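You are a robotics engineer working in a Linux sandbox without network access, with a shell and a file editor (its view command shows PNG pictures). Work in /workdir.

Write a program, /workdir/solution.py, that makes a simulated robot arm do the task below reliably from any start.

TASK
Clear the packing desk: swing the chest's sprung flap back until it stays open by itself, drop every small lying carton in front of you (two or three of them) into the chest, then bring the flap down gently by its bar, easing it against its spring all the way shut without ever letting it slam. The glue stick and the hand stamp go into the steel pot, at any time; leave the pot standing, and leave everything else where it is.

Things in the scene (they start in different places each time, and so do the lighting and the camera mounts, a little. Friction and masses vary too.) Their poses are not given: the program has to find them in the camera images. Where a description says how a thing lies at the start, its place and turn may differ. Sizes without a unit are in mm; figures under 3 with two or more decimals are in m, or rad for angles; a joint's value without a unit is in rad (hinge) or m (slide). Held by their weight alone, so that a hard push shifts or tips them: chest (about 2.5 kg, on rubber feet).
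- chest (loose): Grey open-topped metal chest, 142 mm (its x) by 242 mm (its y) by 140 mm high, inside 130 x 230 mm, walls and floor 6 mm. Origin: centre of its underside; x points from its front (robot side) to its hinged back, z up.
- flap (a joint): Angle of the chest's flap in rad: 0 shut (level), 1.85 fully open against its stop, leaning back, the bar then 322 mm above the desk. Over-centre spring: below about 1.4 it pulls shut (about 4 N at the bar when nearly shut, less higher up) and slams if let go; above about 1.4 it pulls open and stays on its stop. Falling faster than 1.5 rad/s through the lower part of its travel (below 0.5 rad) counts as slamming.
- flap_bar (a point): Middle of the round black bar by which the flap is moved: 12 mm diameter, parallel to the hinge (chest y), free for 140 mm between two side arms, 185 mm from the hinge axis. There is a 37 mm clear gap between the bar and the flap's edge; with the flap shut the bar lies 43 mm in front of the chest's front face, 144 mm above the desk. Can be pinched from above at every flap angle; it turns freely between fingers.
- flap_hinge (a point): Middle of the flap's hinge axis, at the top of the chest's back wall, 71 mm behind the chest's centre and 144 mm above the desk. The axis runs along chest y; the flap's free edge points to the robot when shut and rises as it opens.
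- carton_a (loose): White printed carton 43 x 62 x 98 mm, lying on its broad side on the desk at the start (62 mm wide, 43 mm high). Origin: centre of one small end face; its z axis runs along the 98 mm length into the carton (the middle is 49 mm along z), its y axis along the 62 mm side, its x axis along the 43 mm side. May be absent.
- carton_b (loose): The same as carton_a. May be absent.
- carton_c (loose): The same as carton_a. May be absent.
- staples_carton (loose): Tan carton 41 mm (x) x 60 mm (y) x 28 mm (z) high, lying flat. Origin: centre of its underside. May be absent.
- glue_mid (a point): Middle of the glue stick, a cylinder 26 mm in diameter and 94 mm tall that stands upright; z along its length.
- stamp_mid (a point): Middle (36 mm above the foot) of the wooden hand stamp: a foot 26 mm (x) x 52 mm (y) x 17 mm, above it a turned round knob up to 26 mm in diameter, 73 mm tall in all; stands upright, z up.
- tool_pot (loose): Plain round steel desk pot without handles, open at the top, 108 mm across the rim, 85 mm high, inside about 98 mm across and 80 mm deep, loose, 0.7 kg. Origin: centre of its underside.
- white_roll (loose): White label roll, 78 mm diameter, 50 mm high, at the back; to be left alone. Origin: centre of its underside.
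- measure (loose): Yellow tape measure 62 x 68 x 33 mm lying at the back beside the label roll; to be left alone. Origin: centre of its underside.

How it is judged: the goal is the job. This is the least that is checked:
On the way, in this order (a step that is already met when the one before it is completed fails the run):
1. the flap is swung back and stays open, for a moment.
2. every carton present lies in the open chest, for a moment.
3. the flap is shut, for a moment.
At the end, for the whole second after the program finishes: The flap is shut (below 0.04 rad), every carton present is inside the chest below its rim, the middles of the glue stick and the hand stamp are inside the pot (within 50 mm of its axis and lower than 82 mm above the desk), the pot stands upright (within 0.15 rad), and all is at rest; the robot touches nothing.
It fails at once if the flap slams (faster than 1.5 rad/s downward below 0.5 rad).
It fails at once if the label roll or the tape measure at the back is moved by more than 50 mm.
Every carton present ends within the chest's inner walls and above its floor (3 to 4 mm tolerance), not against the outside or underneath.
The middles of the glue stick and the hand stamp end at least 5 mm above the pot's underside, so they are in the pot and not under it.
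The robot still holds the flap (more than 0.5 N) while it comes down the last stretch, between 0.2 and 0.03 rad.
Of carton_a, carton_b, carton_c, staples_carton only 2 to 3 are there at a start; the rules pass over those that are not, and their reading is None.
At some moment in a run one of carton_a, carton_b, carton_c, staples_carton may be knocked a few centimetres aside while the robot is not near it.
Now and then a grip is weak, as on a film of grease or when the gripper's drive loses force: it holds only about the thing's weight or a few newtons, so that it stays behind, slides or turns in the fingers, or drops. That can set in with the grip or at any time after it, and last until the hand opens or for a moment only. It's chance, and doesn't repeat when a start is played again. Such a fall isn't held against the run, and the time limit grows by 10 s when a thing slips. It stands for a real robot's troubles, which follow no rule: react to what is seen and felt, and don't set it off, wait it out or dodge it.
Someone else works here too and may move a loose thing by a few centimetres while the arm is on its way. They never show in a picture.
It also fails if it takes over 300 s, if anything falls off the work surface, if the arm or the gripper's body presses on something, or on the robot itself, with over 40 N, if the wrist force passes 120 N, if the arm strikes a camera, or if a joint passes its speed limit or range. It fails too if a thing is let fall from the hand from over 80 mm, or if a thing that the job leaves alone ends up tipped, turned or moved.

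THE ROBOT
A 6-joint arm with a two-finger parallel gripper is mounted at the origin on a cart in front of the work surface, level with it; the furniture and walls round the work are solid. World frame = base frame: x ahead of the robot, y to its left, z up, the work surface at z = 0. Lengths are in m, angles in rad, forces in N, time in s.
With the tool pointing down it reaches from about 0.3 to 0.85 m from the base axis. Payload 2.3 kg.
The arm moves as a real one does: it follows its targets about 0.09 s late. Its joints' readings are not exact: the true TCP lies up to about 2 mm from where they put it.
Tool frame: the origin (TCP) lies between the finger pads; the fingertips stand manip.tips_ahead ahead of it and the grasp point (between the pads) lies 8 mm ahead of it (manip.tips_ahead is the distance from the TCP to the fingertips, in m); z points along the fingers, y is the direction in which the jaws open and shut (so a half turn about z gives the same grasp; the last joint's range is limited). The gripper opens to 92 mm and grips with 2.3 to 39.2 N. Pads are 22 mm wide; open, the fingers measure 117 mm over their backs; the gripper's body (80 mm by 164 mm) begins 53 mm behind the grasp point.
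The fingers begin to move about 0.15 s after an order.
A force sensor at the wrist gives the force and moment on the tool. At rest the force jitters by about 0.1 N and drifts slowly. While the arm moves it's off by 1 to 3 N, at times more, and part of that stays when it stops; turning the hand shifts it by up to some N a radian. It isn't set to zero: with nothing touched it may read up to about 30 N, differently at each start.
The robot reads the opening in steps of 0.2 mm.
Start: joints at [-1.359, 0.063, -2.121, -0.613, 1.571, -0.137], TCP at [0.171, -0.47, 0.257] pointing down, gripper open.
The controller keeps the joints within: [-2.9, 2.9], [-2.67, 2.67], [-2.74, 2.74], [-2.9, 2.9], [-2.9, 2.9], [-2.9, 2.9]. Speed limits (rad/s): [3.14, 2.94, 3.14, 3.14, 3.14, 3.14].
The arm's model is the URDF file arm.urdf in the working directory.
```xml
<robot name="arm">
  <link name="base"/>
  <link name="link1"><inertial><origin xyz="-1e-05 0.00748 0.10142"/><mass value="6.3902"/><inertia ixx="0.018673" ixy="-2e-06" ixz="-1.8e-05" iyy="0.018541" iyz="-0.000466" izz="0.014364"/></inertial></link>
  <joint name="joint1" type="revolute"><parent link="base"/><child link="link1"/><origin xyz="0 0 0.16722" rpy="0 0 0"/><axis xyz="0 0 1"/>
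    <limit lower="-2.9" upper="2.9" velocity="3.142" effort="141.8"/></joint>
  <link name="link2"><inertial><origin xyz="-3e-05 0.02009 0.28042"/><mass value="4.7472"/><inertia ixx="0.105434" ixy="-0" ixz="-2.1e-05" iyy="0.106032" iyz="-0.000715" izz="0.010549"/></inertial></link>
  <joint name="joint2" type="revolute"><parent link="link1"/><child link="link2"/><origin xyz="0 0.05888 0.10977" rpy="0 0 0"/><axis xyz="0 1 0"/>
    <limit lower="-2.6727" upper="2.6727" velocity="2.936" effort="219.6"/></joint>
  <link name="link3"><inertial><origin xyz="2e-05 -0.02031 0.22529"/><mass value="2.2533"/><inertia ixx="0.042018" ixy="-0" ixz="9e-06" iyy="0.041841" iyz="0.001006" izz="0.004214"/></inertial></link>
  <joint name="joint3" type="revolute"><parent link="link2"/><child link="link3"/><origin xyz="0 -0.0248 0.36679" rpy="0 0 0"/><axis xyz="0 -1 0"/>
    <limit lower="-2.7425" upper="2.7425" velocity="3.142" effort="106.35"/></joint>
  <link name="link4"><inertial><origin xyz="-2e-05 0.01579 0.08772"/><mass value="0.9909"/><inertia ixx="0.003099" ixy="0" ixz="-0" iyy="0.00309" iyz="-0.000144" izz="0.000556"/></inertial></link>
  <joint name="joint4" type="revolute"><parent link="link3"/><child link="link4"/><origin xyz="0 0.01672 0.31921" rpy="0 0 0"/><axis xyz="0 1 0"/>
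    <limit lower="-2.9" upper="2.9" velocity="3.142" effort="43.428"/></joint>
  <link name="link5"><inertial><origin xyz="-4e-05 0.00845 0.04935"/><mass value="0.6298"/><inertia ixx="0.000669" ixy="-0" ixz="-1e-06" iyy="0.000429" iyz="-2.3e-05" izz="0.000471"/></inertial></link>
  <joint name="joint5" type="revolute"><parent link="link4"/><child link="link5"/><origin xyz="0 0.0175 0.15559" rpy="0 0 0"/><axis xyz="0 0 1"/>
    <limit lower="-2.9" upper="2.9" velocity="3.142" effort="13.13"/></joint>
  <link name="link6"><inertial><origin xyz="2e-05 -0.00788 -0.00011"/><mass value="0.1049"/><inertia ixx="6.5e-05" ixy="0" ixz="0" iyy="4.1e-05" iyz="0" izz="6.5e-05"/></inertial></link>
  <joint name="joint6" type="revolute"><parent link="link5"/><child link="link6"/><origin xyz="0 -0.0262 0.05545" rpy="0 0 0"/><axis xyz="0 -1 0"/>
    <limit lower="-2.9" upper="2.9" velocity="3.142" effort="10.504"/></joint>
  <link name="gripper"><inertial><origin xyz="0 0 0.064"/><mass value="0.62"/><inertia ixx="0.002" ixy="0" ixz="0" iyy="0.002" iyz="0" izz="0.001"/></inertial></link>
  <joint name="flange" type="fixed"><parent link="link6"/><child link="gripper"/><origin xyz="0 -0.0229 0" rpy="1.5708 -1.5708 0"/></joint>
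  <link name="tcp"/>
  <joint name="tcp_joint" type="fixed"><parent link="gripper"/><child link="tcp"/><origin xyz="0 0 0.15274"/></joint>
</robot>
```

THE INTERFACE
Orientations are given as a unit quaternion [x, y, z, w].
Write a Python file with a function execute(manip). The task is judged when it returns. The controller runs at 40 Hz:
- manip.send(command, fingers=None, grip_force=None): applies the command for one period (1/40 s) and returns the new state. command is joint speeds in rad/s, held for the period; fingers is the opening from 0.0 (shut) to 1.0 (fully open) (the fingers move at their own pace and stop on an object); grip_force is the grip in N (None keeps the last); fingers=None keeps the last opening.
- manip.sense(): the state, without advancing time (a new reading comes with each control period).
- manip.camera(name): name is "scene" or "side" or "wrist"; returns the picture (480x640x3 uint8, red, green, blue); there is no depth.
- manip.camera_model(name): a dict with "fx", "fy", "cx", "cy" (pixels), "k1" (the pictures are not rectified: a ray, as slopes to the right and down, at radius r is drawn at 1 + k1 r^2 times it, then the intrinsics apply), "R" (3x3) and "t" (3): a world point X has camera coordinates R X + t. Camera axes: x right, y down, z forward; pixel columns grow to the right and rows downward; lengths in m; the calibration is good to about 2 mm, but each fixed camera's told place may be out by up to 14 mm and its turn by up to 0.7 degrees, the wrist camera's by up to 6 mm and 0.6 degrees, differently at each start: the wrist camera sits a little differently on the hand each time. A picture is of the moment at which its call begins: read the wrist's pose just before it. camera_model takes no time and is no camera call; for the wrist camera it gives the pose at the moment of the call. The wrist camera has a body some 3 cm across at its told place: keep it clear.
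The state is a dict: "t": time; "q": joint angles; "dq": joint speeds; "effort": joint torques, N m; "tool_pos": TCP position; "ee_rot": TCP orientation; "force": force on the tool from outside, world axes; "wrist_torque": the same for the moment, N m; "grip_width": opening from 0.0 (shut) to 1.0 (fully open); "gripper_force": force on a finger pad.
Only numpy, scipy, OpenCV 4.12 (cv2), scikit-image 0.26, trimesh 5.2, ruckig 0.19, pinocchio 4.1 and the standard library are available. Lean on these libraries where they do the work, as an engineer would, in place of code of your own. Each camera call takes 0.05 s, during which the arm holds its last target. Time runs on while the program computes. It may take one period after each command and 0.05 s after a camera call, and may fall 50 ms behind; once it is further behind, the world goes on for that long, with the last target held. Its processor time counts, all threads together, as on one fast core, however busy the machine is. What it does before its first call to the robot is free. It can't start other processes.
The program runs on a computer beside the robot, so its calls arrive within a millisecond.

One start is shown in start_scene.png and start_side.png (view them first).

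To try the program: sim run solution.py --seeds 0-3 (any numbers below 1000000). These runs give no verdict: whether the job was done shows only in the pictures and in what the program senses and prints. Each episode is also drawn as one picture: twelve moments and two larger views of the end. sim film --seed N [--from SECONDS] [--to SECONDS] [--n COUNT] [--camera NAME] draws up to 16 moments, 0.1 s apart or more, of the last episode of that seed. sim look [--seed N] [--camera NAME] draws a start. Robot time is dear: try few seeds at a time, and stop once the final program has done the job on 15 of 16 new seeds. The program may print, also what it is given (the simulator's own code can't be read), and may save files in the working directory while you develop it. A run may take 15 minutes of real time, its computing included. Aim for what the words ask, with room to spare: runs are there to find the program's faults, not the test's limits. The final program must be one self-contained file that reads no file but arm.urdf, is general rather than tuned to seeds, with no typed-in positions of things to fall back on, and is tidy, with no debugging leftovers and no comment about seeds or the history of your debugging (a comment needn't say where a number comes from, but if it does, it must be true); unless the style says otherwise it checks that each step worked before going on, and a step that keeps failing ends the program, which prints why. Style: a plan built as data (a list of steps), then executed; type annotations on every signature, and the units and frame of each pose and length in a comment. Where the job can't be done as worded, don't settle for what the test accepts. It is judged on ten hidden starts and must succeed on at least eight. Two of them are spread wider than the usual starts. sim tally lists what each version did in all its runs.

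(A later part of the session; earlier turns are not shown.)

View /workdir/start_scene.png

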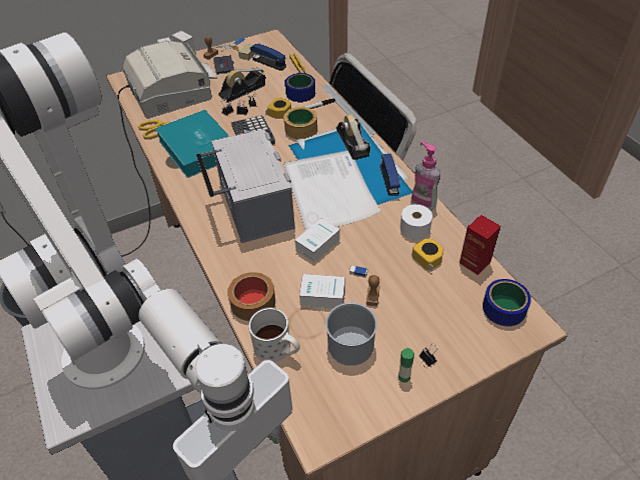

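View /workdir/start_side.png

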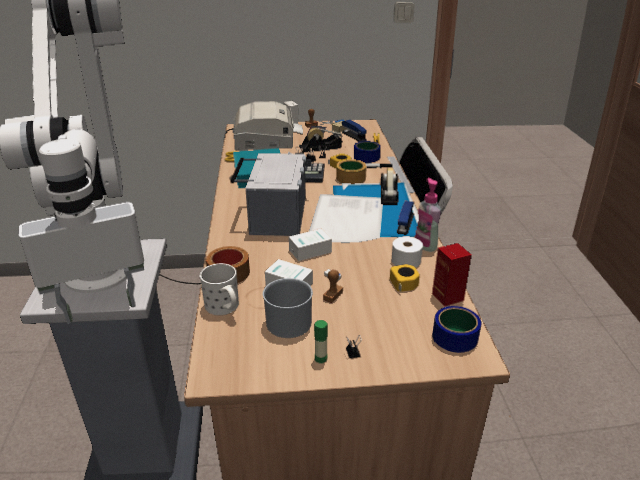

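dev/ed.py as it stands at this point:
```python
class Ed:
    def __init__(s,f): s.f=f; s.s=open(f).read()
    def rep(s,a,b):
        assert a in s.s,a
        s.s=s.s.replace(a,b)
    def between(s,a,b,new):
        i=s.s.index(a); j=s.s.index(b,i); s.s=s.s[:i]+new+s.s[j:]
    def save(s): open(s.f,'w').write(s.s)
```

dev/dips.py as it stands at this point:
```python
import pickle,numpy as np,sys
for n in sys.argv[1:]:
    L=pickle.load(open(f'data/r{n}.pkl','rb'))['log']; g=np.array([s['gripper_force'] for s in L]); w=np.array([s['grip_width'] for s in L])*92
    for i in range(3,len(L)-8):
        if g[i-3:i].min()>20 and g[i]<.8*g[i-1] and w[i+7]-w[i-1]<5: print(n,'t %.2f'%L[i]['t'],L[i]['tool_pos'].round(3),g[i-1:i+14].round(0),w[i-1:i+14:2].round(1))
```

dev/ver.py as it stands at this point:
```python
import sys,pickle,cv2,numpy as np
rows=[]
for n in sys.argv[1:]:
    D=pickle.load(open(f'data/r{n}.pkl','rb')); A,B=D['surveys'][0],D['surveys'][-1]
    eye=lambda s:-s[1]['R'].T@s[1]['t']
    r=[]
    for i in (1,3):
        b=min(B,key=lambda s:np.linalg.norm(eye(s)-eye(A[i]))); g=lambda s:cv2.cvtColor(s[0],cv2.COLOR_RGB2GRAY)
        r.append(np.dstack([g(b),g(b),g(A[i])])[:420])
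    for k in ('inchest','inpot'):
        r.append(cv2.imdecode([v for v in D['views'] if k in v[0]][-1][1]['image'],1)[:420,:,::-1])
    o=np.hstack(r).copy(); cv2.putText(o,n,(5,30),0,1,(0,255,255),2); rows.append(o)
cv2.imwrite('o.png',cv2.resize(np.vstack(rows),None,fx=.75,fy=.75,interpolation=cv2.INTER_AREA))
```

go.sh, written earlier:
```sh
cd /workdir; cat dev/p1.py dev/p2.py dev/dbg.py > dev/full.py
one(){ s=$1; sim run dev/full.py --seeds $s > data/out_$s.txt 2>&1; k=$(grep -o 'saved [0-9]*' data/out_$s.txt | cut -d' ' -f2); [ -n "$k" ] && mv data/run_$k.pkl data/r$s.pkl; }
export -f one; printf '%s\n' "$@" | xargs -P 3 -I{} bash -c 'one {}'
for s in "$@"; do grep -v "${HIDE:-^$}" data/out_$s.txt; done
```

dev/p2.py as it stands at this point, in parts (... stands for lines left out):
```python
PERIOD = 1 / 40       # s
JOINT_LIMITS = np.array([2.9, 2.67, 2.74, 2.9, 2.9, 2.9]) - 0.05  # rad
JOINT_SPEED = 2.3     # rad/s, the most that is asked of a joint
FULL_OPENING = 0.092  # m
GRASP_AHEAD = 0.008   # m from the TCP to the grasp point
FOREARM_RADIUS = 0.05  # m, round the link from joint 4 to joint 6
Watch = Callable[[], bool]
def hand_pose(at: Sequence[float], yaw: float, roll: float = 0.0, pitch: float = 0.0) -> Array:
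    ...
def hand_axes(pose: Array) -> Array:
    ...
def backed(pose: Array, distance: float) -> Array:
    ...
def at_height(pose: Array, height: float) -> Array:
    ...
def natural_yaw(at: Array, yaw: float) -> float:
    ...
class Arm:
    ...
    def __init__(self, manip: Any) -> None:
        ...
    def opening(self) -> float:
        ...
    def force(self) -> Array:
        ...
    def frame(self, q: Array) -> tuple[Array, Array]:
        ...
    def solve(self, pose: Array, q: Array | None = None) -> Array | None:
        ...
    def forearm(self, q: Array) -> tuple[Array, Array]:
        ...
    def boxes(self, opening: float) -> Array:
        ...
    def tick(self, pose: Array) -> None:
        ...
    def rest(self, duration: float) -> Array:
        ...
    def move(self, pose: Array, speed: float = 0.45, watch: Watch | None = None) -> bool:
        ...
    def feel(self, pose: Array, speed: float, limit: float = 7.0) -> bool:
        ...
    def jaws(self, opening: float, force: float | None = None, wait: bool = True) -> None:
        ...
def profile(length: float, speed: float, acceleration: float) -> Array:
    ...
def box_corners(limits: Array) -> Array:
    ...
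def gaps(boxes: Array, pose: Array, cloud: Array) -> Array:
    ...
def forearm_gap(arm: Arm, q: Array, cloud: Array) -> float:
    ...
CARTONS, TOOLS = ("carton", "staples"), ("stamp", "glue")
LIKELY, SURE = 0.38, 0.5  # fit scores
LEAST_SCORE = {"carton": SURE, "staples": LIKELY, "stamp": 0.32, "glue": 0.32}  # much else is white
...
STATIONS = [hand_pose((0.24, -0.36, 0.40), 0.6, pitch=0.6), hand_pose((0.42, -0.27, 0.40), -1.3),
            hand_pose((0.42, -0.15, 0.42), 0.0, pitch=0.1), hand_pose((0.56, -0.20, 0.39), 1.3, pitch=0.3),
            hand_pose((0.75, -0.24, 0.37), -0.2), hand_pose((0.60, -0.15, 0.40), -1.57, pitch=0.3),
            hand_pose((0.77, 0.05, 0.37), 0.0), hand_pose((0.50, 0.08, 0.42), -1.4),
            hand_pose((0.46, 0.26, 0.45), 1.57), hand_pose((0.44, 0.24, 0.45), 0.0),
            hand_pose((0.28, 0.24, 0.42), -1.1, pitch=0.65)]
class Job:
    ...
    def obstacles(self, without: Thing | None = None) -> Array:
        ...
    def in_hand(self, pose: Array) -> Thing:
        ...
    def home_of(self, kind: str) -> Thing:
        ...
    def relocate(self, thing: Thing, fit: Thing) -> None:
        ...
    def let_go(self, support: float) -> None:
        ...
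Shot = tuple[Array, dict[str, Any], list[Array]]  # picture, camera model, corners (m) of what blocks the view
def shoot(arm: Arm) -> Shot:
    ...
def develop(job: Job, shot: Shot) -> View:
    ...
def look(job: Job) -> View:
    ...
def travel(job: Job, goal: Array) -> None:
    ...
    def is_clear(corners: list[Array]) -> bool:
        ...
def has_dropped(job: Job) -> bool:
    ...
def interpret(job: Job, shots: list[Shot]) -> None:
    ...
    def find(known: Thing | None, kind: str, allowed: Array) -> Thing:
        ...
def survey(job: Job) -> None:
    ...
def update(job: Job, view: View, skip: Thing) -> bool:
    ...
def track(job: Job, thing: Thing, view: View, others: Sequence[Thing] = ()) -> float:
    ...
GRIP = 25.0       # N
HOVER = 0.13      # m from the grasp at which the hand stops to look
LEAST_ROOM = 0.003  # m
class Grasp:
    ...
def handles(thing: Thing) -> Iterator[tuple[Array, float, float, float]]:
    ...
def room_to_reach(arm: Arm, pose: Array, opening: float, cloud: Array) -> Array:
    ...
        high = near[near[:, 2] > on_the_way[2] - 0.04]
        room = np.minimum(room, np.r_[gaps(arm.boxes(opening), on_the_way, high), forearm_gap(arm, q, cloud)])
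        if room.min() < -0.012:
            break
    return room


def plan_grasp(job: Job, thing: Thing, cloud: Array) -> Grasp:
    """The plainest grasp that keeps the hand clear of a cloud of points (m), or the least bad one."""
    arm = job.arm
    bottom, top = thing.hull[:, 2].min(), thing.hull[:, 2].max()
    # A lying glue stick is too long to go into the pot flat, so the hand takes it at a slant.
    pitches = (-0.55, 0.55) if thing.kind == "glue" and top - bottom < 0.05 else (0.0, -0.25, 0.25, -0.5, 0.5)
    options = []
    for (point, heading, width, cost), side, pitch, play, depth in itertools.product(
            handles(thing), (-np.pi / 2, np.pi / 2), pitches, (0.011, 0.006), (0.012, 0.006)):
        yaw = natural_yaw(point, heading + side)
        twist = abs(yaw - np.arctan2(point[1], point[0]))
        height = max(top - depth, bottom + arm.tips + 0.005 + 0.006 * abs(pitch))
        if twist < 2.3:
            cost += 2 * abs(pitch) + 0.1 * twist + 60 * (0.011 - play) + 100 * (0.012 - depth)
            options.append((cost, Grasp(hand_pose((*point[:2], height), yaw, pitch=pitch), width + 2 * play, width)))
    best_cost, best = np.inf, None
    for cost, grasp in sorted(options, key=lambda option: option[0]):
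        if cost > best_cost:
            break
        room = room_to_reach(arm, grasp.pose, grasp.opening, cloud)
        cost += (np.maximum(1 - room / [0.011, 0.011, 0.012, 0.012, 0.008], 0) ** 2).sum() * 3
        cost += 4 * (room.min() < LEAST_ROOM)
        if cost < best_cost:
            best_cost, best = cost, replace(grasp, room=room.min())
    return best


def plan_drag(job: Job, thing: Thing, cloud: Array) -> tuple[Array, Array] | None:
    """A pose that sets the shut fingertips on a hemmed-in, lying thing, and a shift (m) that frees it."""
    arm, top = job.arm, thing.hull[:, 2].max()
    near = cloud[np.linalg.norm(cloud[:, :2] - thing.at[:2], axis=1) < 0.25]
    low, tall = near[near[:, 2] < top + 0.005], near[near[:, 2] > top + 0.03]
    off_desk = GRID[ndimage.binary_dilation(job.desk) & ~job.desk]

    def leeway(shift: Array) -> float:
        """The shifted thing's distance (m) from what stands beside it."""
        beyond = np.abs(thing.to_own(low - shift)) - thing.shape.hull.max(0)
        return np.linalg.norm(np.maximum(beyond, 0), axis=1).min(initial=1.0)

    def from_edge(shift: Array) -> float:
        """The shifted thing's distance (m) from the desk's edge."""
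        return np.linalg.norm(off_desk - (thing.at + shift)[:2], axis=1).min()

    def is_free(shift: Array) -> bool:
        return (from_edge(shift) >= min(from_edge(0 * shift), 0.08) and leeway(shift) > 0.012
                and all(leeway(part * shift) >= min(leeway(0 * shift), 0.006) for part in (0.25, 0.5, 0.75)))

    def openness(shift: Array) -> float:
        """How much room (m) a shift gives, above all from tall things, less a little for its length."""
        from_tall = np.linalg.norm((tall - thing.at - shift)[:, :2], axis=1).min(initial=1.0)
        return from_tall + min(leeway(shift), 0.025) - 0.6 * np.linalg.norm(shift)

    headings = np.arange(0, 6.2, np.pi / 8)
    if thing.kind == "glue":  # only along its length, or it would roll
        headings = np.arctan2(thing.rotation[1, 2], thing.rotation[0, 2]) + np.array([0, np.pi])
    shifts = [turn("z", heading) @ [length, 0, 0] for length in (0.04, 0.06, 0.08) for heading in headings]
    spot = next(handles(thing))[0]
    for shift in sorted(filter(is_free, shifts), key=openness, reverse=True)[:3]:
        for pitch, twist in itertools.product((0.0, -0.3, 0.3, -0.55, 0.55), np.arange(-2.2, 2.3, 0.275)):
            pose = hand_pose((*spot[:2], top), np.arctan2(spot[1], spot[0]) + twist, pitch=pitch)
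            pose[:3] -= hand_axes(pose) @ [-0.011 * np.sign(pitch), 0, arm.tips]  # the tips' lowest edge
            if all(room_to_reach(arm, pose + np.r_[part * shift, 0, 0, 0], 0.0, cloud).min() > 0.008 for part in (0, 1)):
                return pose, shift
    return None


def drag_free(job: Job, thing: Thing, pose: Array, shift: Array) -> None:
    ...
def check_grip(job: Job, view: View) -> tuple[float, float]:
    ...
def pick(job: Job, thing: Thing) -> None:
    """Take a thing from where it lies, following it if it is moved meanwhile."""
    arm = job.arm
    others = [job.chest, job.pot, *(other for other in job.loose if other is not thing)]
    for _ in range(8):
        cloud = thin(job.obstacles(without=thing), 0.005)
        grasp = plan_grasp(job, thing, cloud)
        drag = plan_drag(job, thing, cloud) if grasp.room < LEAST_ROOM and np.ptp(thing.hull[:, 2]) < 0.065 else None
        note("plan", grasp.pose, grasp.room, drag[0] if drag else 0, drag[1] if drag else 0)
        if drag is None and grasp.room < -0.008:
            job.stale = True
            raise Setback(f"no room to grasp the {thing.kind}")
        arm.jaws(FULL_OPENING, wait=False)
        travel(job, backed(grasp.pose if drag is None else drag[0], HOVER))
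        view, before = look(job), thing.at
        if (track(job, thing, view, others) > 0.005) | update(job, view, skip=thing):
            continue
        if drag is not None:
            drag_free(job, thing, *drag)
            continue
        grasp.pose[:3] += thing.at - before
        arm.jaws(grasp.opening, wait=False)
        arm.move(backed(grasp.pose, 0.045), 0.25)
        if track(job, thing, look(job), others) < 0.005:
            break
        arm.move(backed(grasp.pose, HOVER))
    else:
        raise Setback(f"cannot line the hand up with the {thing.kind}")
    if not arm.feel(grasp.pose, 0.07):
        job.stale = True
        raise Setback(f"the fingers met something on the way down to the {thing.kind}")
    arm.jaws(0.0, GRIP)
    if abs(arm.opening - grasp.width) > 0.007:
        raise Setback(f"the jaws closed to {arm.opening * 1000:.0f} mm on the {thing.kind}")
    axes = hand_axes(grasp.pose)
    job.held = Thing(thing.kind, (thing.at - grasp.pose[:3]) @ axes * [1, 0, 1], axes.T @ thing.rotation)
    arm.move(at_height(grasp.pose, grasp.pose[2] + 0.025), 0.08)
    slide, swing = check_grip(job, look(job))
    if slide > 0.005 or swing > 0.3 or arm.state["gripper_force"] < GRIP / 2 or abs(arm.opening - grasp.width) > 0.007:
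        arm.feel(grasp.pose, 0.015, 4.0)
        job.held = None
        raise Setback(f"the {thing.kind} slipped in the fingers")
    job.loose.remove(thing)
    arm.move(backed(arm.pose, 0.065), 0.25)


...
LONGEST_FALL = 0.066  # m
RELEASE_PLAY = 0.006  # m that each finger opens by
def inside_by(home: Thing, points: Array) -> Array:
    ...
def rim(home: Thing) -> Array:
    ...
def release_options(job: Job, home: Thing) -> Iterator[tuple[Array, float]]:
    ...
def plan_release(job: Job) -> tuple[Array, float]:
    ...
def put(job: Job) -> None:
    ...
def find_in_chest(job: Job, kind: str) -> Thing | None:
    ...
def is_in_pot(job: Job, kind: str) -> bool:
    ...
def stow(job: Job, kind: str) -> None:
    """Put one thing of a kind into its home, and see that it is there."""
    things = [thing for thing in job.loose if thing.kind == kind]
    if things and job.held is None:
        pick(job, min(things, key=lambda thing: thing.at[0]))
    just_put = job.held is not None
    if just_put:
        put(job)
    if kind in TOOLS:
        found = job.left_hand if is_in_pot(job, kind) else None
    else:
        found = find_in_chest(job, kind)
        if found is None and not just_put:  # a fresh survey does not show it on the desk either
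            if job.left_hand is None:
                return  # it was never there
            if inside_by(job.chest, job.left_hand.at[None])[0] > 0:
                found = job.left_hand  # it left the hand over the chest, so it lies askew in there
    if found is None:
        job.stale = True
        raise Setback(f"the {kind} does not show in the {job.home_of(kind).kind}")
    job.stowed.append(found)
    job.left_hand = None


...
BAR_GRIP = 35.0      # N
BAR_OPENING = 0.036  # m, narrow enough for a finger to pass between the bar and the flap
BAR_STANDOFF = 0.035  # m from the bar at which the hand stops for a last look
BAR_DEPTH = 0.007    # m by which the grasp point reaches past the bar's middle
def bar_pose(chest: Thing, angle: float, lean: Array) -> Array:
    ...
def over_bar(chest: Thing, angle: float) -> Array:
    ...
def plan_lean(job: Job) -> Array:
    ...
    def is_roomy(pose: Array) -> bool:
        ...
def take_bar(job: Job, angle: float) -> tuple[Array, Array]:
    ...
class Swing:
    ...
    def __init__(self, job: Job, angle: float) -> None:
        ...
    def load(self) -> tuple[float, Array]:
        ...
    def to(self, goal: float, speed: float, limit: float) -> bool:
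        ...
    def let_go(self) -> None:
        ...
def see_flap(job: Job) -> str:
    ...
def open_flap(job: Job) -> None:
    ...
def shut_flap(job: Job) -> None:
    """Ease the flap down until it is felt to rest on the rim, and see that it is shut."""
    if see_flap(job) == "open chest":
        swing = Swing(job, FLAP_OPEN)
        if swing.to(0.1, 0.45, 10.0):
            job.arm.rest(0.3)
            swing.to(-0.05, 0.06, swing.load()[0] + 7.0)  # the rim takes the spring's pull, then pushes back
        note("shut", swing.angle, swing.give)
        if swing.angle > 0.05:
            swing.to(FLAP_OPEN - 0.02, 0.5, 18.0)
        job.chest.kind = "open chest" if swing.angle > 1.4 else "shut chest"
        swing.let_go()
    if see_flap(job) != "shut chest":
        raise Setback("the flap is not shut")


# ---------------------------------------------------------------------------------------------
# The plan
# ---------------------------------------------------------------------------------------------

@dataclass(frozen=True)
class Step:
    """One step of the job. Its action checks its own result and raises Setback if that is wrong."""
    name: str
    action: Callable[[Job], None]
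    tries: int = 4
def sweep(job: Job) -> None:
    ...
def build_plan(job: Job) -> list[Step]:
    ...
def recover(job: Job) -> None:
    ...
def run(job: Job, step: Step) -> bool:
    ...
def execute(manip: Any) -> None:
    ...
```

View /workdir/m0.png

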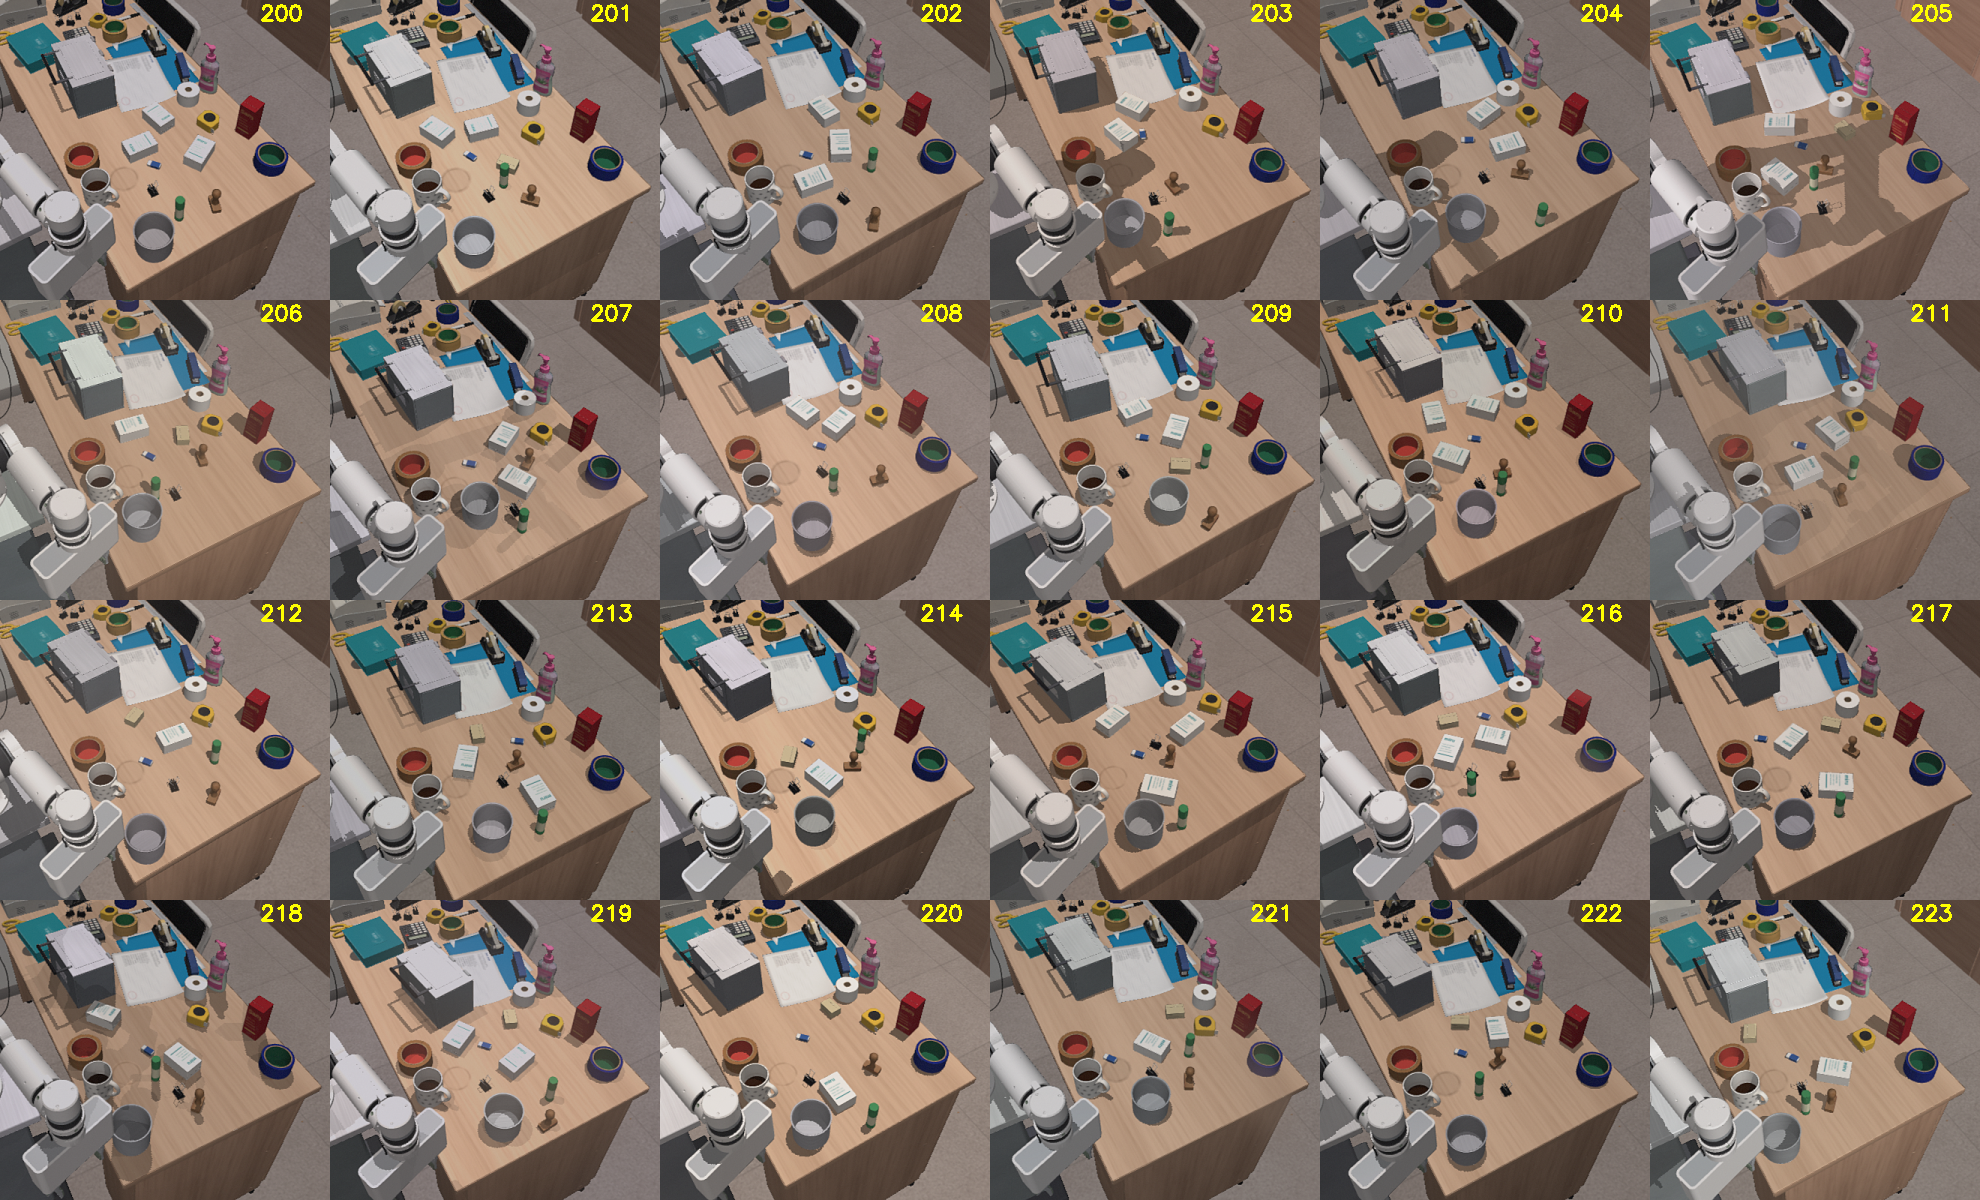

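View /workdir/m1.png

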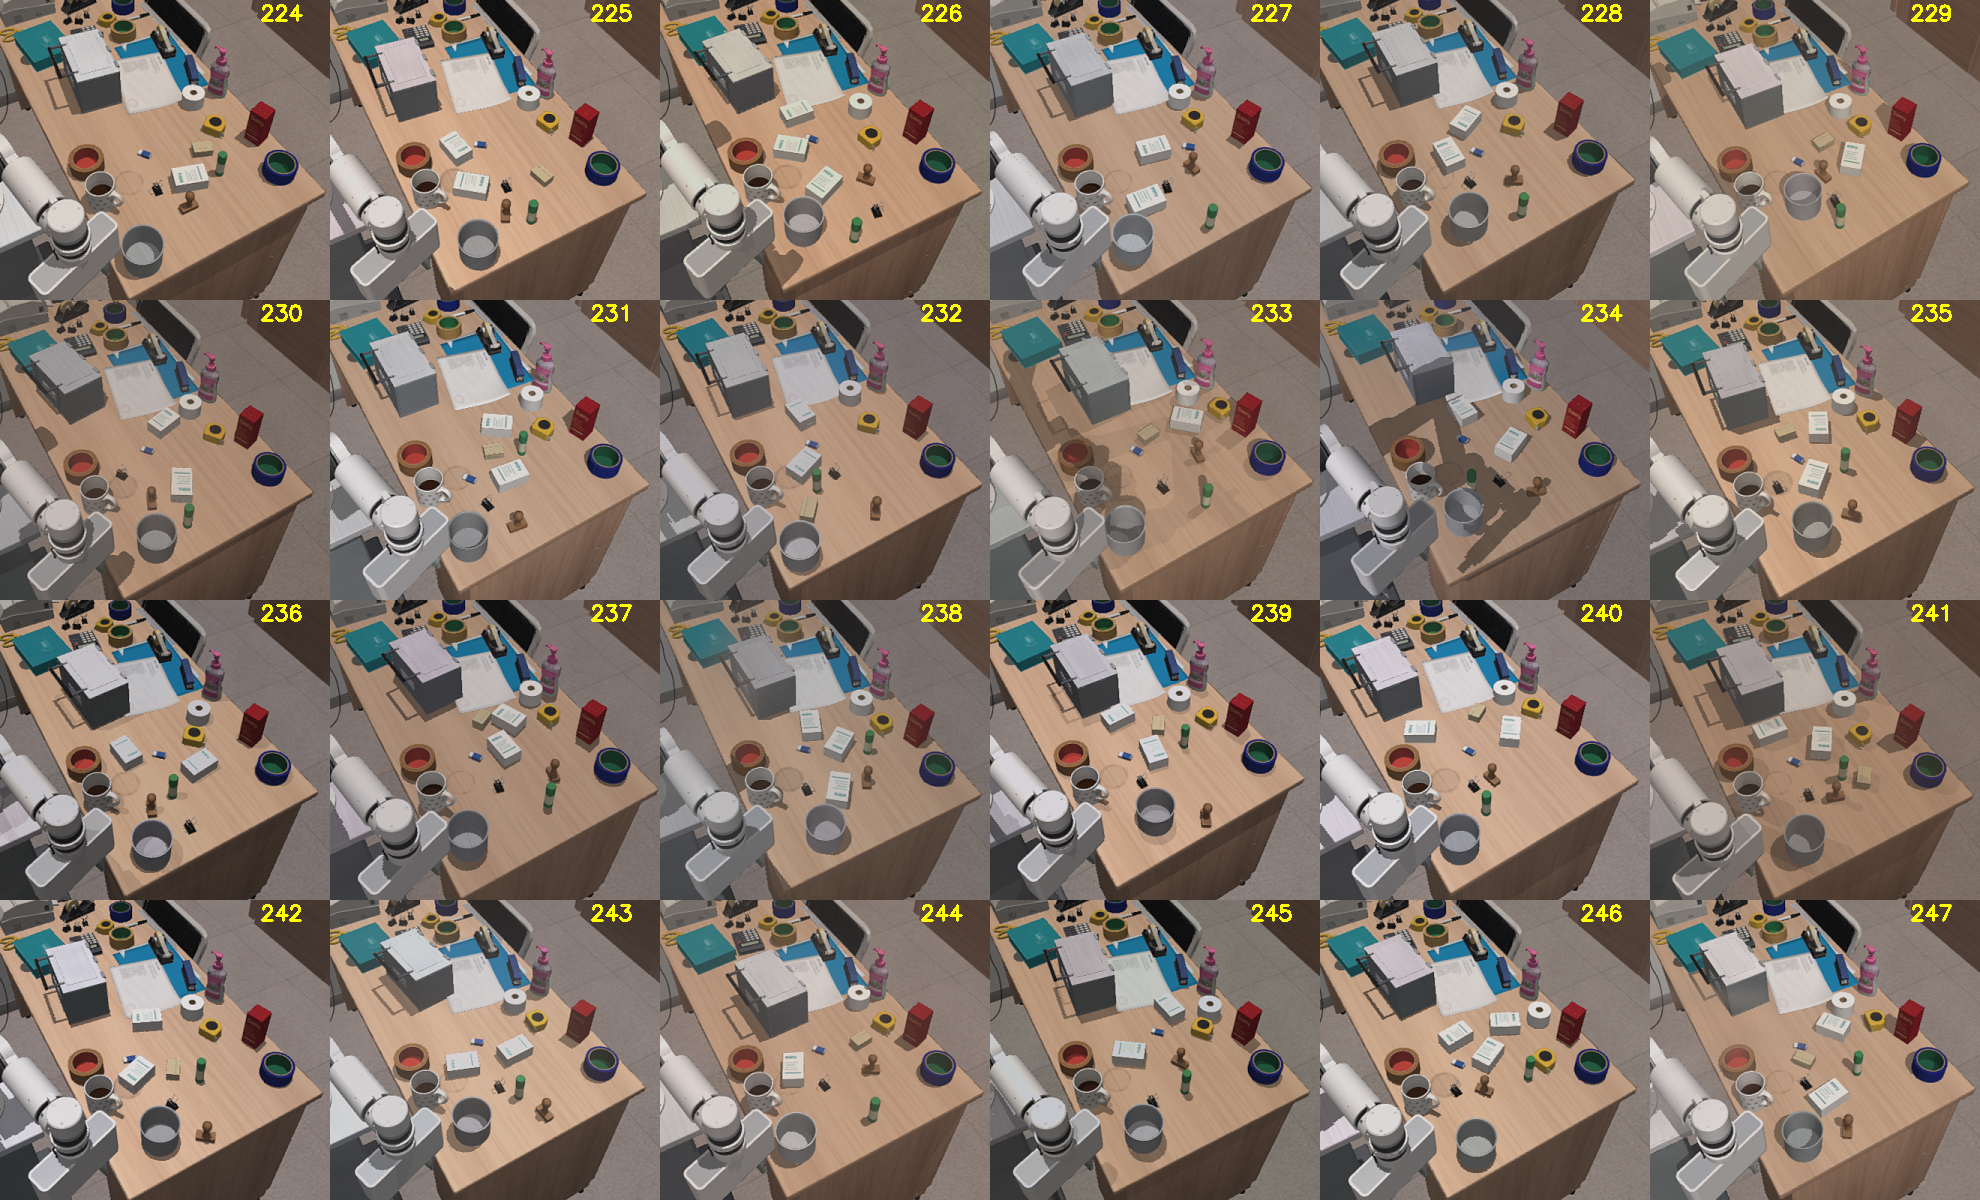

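```bash
cd /workdir; python3 - <<'E'
import sys; sys.path.insert(0,'dev')
from ed import Ed
e=Ed('dev/p2.py')
e.rep('''def plan_grasp(job: Job, thing: Thing, cloud: Array) -> Grasp:
    """The plainest grasp that keeps the hand clear of a cloud of points (m), or the least bad one."""
    arm = job.arm
''','''def plan_grasp(job: Job, thing: Thing) -> Grasp:
    """The plainest grasp that keeps the hand clear of everything else, or the least bad one."""
    arm, cloud = job.arm, thin(job.obstacles(without=thing), 0.005)
''')
e.rep("def plan_drag(job: Job, thing: Thing, cloud: Array)","def plan_drag(job: Job, thing: Thing)")
e.rep("    arm, top = job.arm, thing.hull[:, 2].max()\n","    arm, top, cloud = job.arm, thing.hull[:, 2].max(), thin(job.obstacles(without=thing), 0.005)\n")
e.rep('''        cloud = thin(job.obstacles(without=thing), 0.005)
        grasp = plan_grasp(job, thing, cloud)
        drag = plan_drag(job, thing, cloud) if''','''        grasp = plan_grasp(job, thing)
        drag = plan_drag(job, thing) if''')
e.rep("pick(job, min(things, key=lambda thing: thing.at[0]))","pick(job, max(things, key=lambda thing: plan_grasp(job, thing).room))")
e.rep("tries: int = 4","tries: int = 6")
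e.save()
E
export HIDE='track\|inpot\|grip 0\|plan\|done$\|drawn\|1 run\|printed\|flap \[\|saved'; bash dev/go.sh 238 205 234 237 215 233; python3 dev/dips.py 238 205 234 237 215 233; python3 dev/ver.py 238 205 234 237 215 233
```

View /workdir/o.png

```text
seed 238: ran (186.28 s, 16.18 s of it while the program computed)
  peaks (forces smoothed over 0.04 s; joint_speed as a share of its limit): {'wrist_N': 12.32, 'joint_speed': 0.7}
       [20.6] rejected carton[0.62 0.31 0.02]0.30 carton[0.67 0.3  0.02]0.29 carton[0.65 0.31 0.03]0.28
       survey 12.8s [('shut chest', [0.496, 0.246, 0.0], 0.03, 0.63), ('pot', [0.428, -0.354, 0.0], 0.0, 0.77), ('carton', [0.528, -0.249, 0.022], 0.94, 0.84), ('carton', [0.566, 0.01, 0.022], 1.21, 0.81), ('carton', [0.613, -0.101, 0.022], 0.61, 0.77), ('glue', [0.687, -0.154, 0.047], 0.0, 0.72), ('stamp', [0.624, -0.251, 0.037], 2.62, 0.61)]
       [65.0] lean [-0.8 -0.3]
     86.3 s  put a carton into the chest, try 1: the carton slipped in the fingers
       [103.9] inchest [0.41 0.44 0.84]
       [103.9] inchest [0.41 0.44 0.84]
       [120.9] inchest [0.45 0.46 0.86]
       [120.9] inchest [0.45 0.46 0.86]
       [138.9] inchest [0.45 0.46 0.84]
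       [138.9] inchest [0.45 0.46 0.84]
       [159.9] rejected carton[0.64 0.3  0.02]0.38 carton[0.64 0.29 0.03]0.36 carton[0.67 0.3  0.02]0.33
       survey 5.5s [('open chest', [0.497, 0.245, 0.0], 0.03, 0.68), ('pot', [0.428, -0.355, 0.0], 0.0, 0.67)]
       [169.3] lean [-0.8 -0.3]
       [179.1] shut 0.003 [ 0.001 -0.    -0.002]
    The desk is clear and the flap is shut.
seed 205: ran (78.19 s, 14.57 s of it while the program computed)
  peaks (forces smoothed over 0.04 s; joint_speed as a share of its limit): {'wrist_N': 1.82, 'joint_speed': 0.68}; upsets: ['carton_b knocked at 14.4 s']
       [20.6] rejected carton[0.68 0.29 0.02]0.29 carton[0.61 0.3  0.02]0.29 carton[0.82 0.34 0.03]0.28
       survey 12.6s [('shut chest', [0.426, 0.276, 0.0], -0.09, 0.63), ('pot', [0.349, -0.311, 0.0], 0.0, 0.77), ('carton', [0.53, 0.044, 0.022], 2.62, 0.78), ('carton', [0.434, -0.135, 0.022], 1.85, 0.7), ('staples', [0.705, -0.077, 0.014], 1.7, 0.67), ('stamp', [0.568, -0.174, 0.037], -2.28, 0.64), ('glue', [0.51, -0.207, 0.047], 0.0, 0.6)]
       [49.8] LOST glue 
     49.8 s  put the glue into the pot, try 1: lost sight of the glue
       [71.7] rejected carton[0.68 0.29 0.02]0.29 carton[0.61 0.3  0.02]0.29 carton[0.66 0.31 0.02]0.28
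       survey 8.6s [('shut chest', [0.426, 0.276, 0.0], -0.09, 0.64), ('pot', [0.349, -0.311, 0.0], 0.0, 0.68), ('carton', [0.53, 0.044, 0.022], 2.62, 0.78), ('carton', [0.46, -0.162, 0.022], 1.85, 0.73), ('staples', [0.705, -0.077, 0.014], 1.7, 0.67), ('glue', [0.558, -0.256, 0.013], 0.77, 0.6)]
     76.7 s  put the glue into the pot, try 2: no clear way to [ 0.605 -0.305  0.13 ]
     76.7 s  put the glue into the pot, try 3: no clear way to [ 0.605 -0.305  0.13 ]
     76.7 s  put the glue into the pot, try 4: no clear way to [ 0.605 -0.305  0.13 ]
     76.8 s  put the glue into the pot, try 5: no clear way to [ 0.605 -0.305  0.13 ]
     76.8 s  put the glue into the pot, try 6: no clear way to [ 0.605 -0.305  0.13 ]
    Stopped: could not put the glue into the pot in 6 tries.
seed 234: ran (203.49 s, 16.97 s of it while the program computed)
  peaks (forces smoothed over 0.04 s; joint_speed as a share of its limit): {'wrist_N': 19.29, 'joint_speed': 0.71}; upsets: ['carton_c knocked at 39.3 s', 'chest was moved 15 mm at 92.7 s']
       [20.6] rejected carton[0.65 0.29 0.03]0.34 carton[0.67 0.3  0.02]0.33 carton[0.68 0.28 0.03]0.30
       survey 11.7s [('shut chest', [0.523, 0.279, 0.0], -0.06, 0.58), ('pot', [0.385, -0.301, 0.0], 0.0, 0.74), ('carton', [0.633, -0.146, 0.022], 0.5, 0.78), ('carton', [0.564, 0.052, 0.022], 1.64, 0.72), ('glue', [0.451, -0.224, 0.047], 0.0, 0.66), ('stamp', [0.611, -0.32, 0.037], -1.93, 0.64)]
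       [64.5] lean [-0.8 -0. ]
       [68.5] lean [-0.8 -0. ]
       [72.5] lean [-0.8 -0. ]
       [76.4] lean [-0.8 -0. ]
     80.0 s  swing the flap open, try 1: the chest keeps moving
       [86.2] lean [-0.8 -0. ]
       [90.1] lean [-0.8 -0. ]
       [121.7] inchest [0.41 0.42 0.89]
       [121.7] inchest [0.41 0.42 0.89]
    135.2 s  put a carton into the chest, try 1: cannot get the carton into the open chest
    140.9 s  put a carton into the chest, try 2: cannot get the carton into the open chest
    146.4 s  put a carton into the chest, try 3: cannot get the carton into the open chest
       [156.4] inchest [0.45 0.49 0.89]
       [156.4] inchest [0.45 0.49 0.89]
       [177.2] rejected carton[0.67 0.3  0.02]0.34 carton[0.68 0.28 0.03]0.32 carton[0.71 0.28 0.05]0.27
       survey 5.0s [('open chest', [0.533, 0.274, 0.0], -0.06, 0.63), ('pot', [0.385, -0.301, 0.0], 0.0, 0.6)]
       [186.5] lean [-0.8 -0. ]
       [196.3] shut 0.003 [ 0.001  0.    -0.001]
    The desk is clear and the flap is shut.
seed 237: ran (179.31 s, 16.48 s of it while the program computed)
  peaks (forces smoothed over 0.04 s; joint_speed as a share of its limit): {'wrist_N': 12.49, 'joint_speed': 0.68}; upsets: ['carton_a was moved 26 mm at 35.4 s']
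       [20.6] rejected carton[0.66 0.3  0.02]0.30 carton[0.64 0.29 0.03]0.28 carton[0.7  0.29 0.02]0.28
       survey 13.3s [('shut chest', [0.503, 0.282, 0.0], 0.09, 0.65), ('pot', [0.349, -0.324, 0.0], 0.0, 0.76), ('carton', [0.661, -0.009, 0.022], 1.99, 0.81), ('carton', [0.586, -0.105, 0.022], 1.64, 0.79), ('glue', [0.601, -0.325, 0.047], 0.0, 0.75), ('staples', [0.589, 0.04, 0.014], 0.53, 0.73), ('stamp', [0.669, -0.251, 0.037], 2.93, 0.6)]
       [66.5] lean [-0.8 -0. ]
       [98.4] inchest [0.43 0.45 0.89]
       [98.4] inchest [0.43 0.45 0.89]
       [115.8] inchest [0.49 0.52 0.9 ]
       [115.8] inchest [0.49 0.52 0.9 ]
       [132.6] inchest [0.47 0.52 0.58]
       [132.6] inchest [0.47 0.52 0.58]
       [153.5] rejected carton[0.64 0.3  0.02]0.37 carton[0.64 0.29 0.03]0.35 carton[0.7  0.29 0.02]0.28
       survey 5.0s [('open chest', [0.503, 0.282, 0.0], 0.09, 0.61), ('pot', [0.349, -0.324, 0.0], 0.0, 0.67)]
       [162.3] lean [-0.8 -0. ]
       [172.2] shut 0.003 [ 0.     0.001 -0.001]
    The desk is clear and the flap is shut.
seed 215: ran (179.81 s, 19.93 s of it while the program computed)
  peaks (forces smoothed over 0.04 s; joint_speed as a share of its limit): {'wrist_N': 13.47, 'joint_speed': 0.72}; upsets: ['carton_a was moved 25 mm at 35.8 s', 'carton_a knocked at 59.1 s']
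       [20.6] rejected carton[0.61 0.3  0.02]0.35 carton[0.61 0.3  0.03]0.31 carton[0.67 0.3  0.02]0.30
       survey 12.2s [('shut chest', [0.471, 0.254, 0.0], 0.11, 0.61), ('pot', [0.404, -0.34, 0.0], 0.0, 0.74), ('carton', [0.505, -0.258, 0.022], 2.33, 0.82), ('carton', [0.706, -0.114, 0.022], 0.22, 0.78), ('glue', [0.5, -0.377, 0.047], 0.0, 0.77), ('carton', [0.523, 0.045, 0.022], 0.27, 0.76), ('stamp', [0.597, -0.179, 0.037], -0.76, 0.63)]
       [66.0] lean [-0.8 -0.6]
       [96.4] inchest [0.42 0.43 0.88]
       [96.4] inchest [0.42 0.43 0.88]
       [113.8] inchest [0.5  0.52 0.88]
       [113.8] inchest [0.5  0.52 0.88]
       [131.6] inchest [0.5  0.53 0.85]
       [131.6] inchest [0.5  0.53 0.85]
       [152.6] rejected carton[0.64 0.3  0.02]0.39 carton[0.64 0.29 0.03]0.35 carton[0.67 0.3  0.02]0.32
       survey 6.7s [('open chest', [0.471, 0.254, 0.0], 0.11, 0.69), ('pot', [0.404, -0.34, 0.0], 0.0, 0.64)]
       [163.3] lean [-0.8 -0.6]
       [173.2] shut 0.002 [ 0.001 -0.001 -0.001]
    The desk is clear and the flap is shut.
seed 233: ran (80.95 s, 11.62 s of it while the program computed)
  peaks (forces smoothed over 0.04 s; joint_speed as a share of its limit): {'wrist_N': 9.68, 'joint_speed': 0.67}; upsets: ['carton_c knocked at 48.2 s']
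       [20.6] rejected carton[0.67 0.3  0.02]0.31 carton[0.64 0.3  0.03]0.30 carton[0.7  0.29 0.02]0.30
       survey 11.5s [('shut chest', [0.512, 0.202, 0.0], -0.02, 0.63), ('pot', [0.346, -0.326, 0.0], 0.0, 0.78), ('carton', [0.708, -0.068, 0.022], 2.38, 0.84), ('glue', [0.589, -0.346, 0.047], 0.0, 0.7), ('staples', [0.571, -0.055, 0.014], 0.19, 0.66), ('stamp', [0.664, -0.196, 0.037], -0.15, 0.58)]
       [66.5] lean [-0.8 -0.3]
     79.3 s  put a carton into the chest, try 1: no clear way to [ 0.731 -0.09   0.157]
     79.4 s  put a carton into the chest, try 2: no clear way to [ 0.731 -0.09   0.157]
     79.5 s  put a carton into the chest, try 3: no clear way to [ 0.731 -0.09   0.157]
     79.5 s  put a carton into the chest, try 4: no clear way to [ 0.731 -0.09   0.157]
     79.6 s  put a carton into the chest, try 5: no clear way to [ 0.731 -0.09   0.157]
     79.7 s  put a carton into the chest, try 6: no clear way to [ 0.731 -0.09   0.157]
    Stopped: could not put a carton into the chest in 6 tries.
238 t 83.32 [0.567 0.009 0.04 ] [20. 14. 13. 12. 12. 12. 12. 12. 12. 12. 12. 12. 12. 12. 12.] [62. 62. 62. 62. 62. 62. 62. 62.]
234 t 127.22 [0.565 0.051 0.04 ] [20. 15. 13. 13. 13. 13. 13. 13. 13. 13. 13. 13. 13. 13. 13.] [61.9 62.  62.  62.  62.  62.  62.  62. ]
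Traceback (most recent call last):
  File "/workdir/dev/ver.py", line 11, in <module>
    r.append(cv2.imdecode([v for v in D['views'] if k in v[0]][-1][1]['image'],1)[:420,:,::-1])
                          ~~~~~~~~~~~~~~~~~~~~~~~~~~~~~~~~~~~~^^^^
IndexError: list index out of range
```

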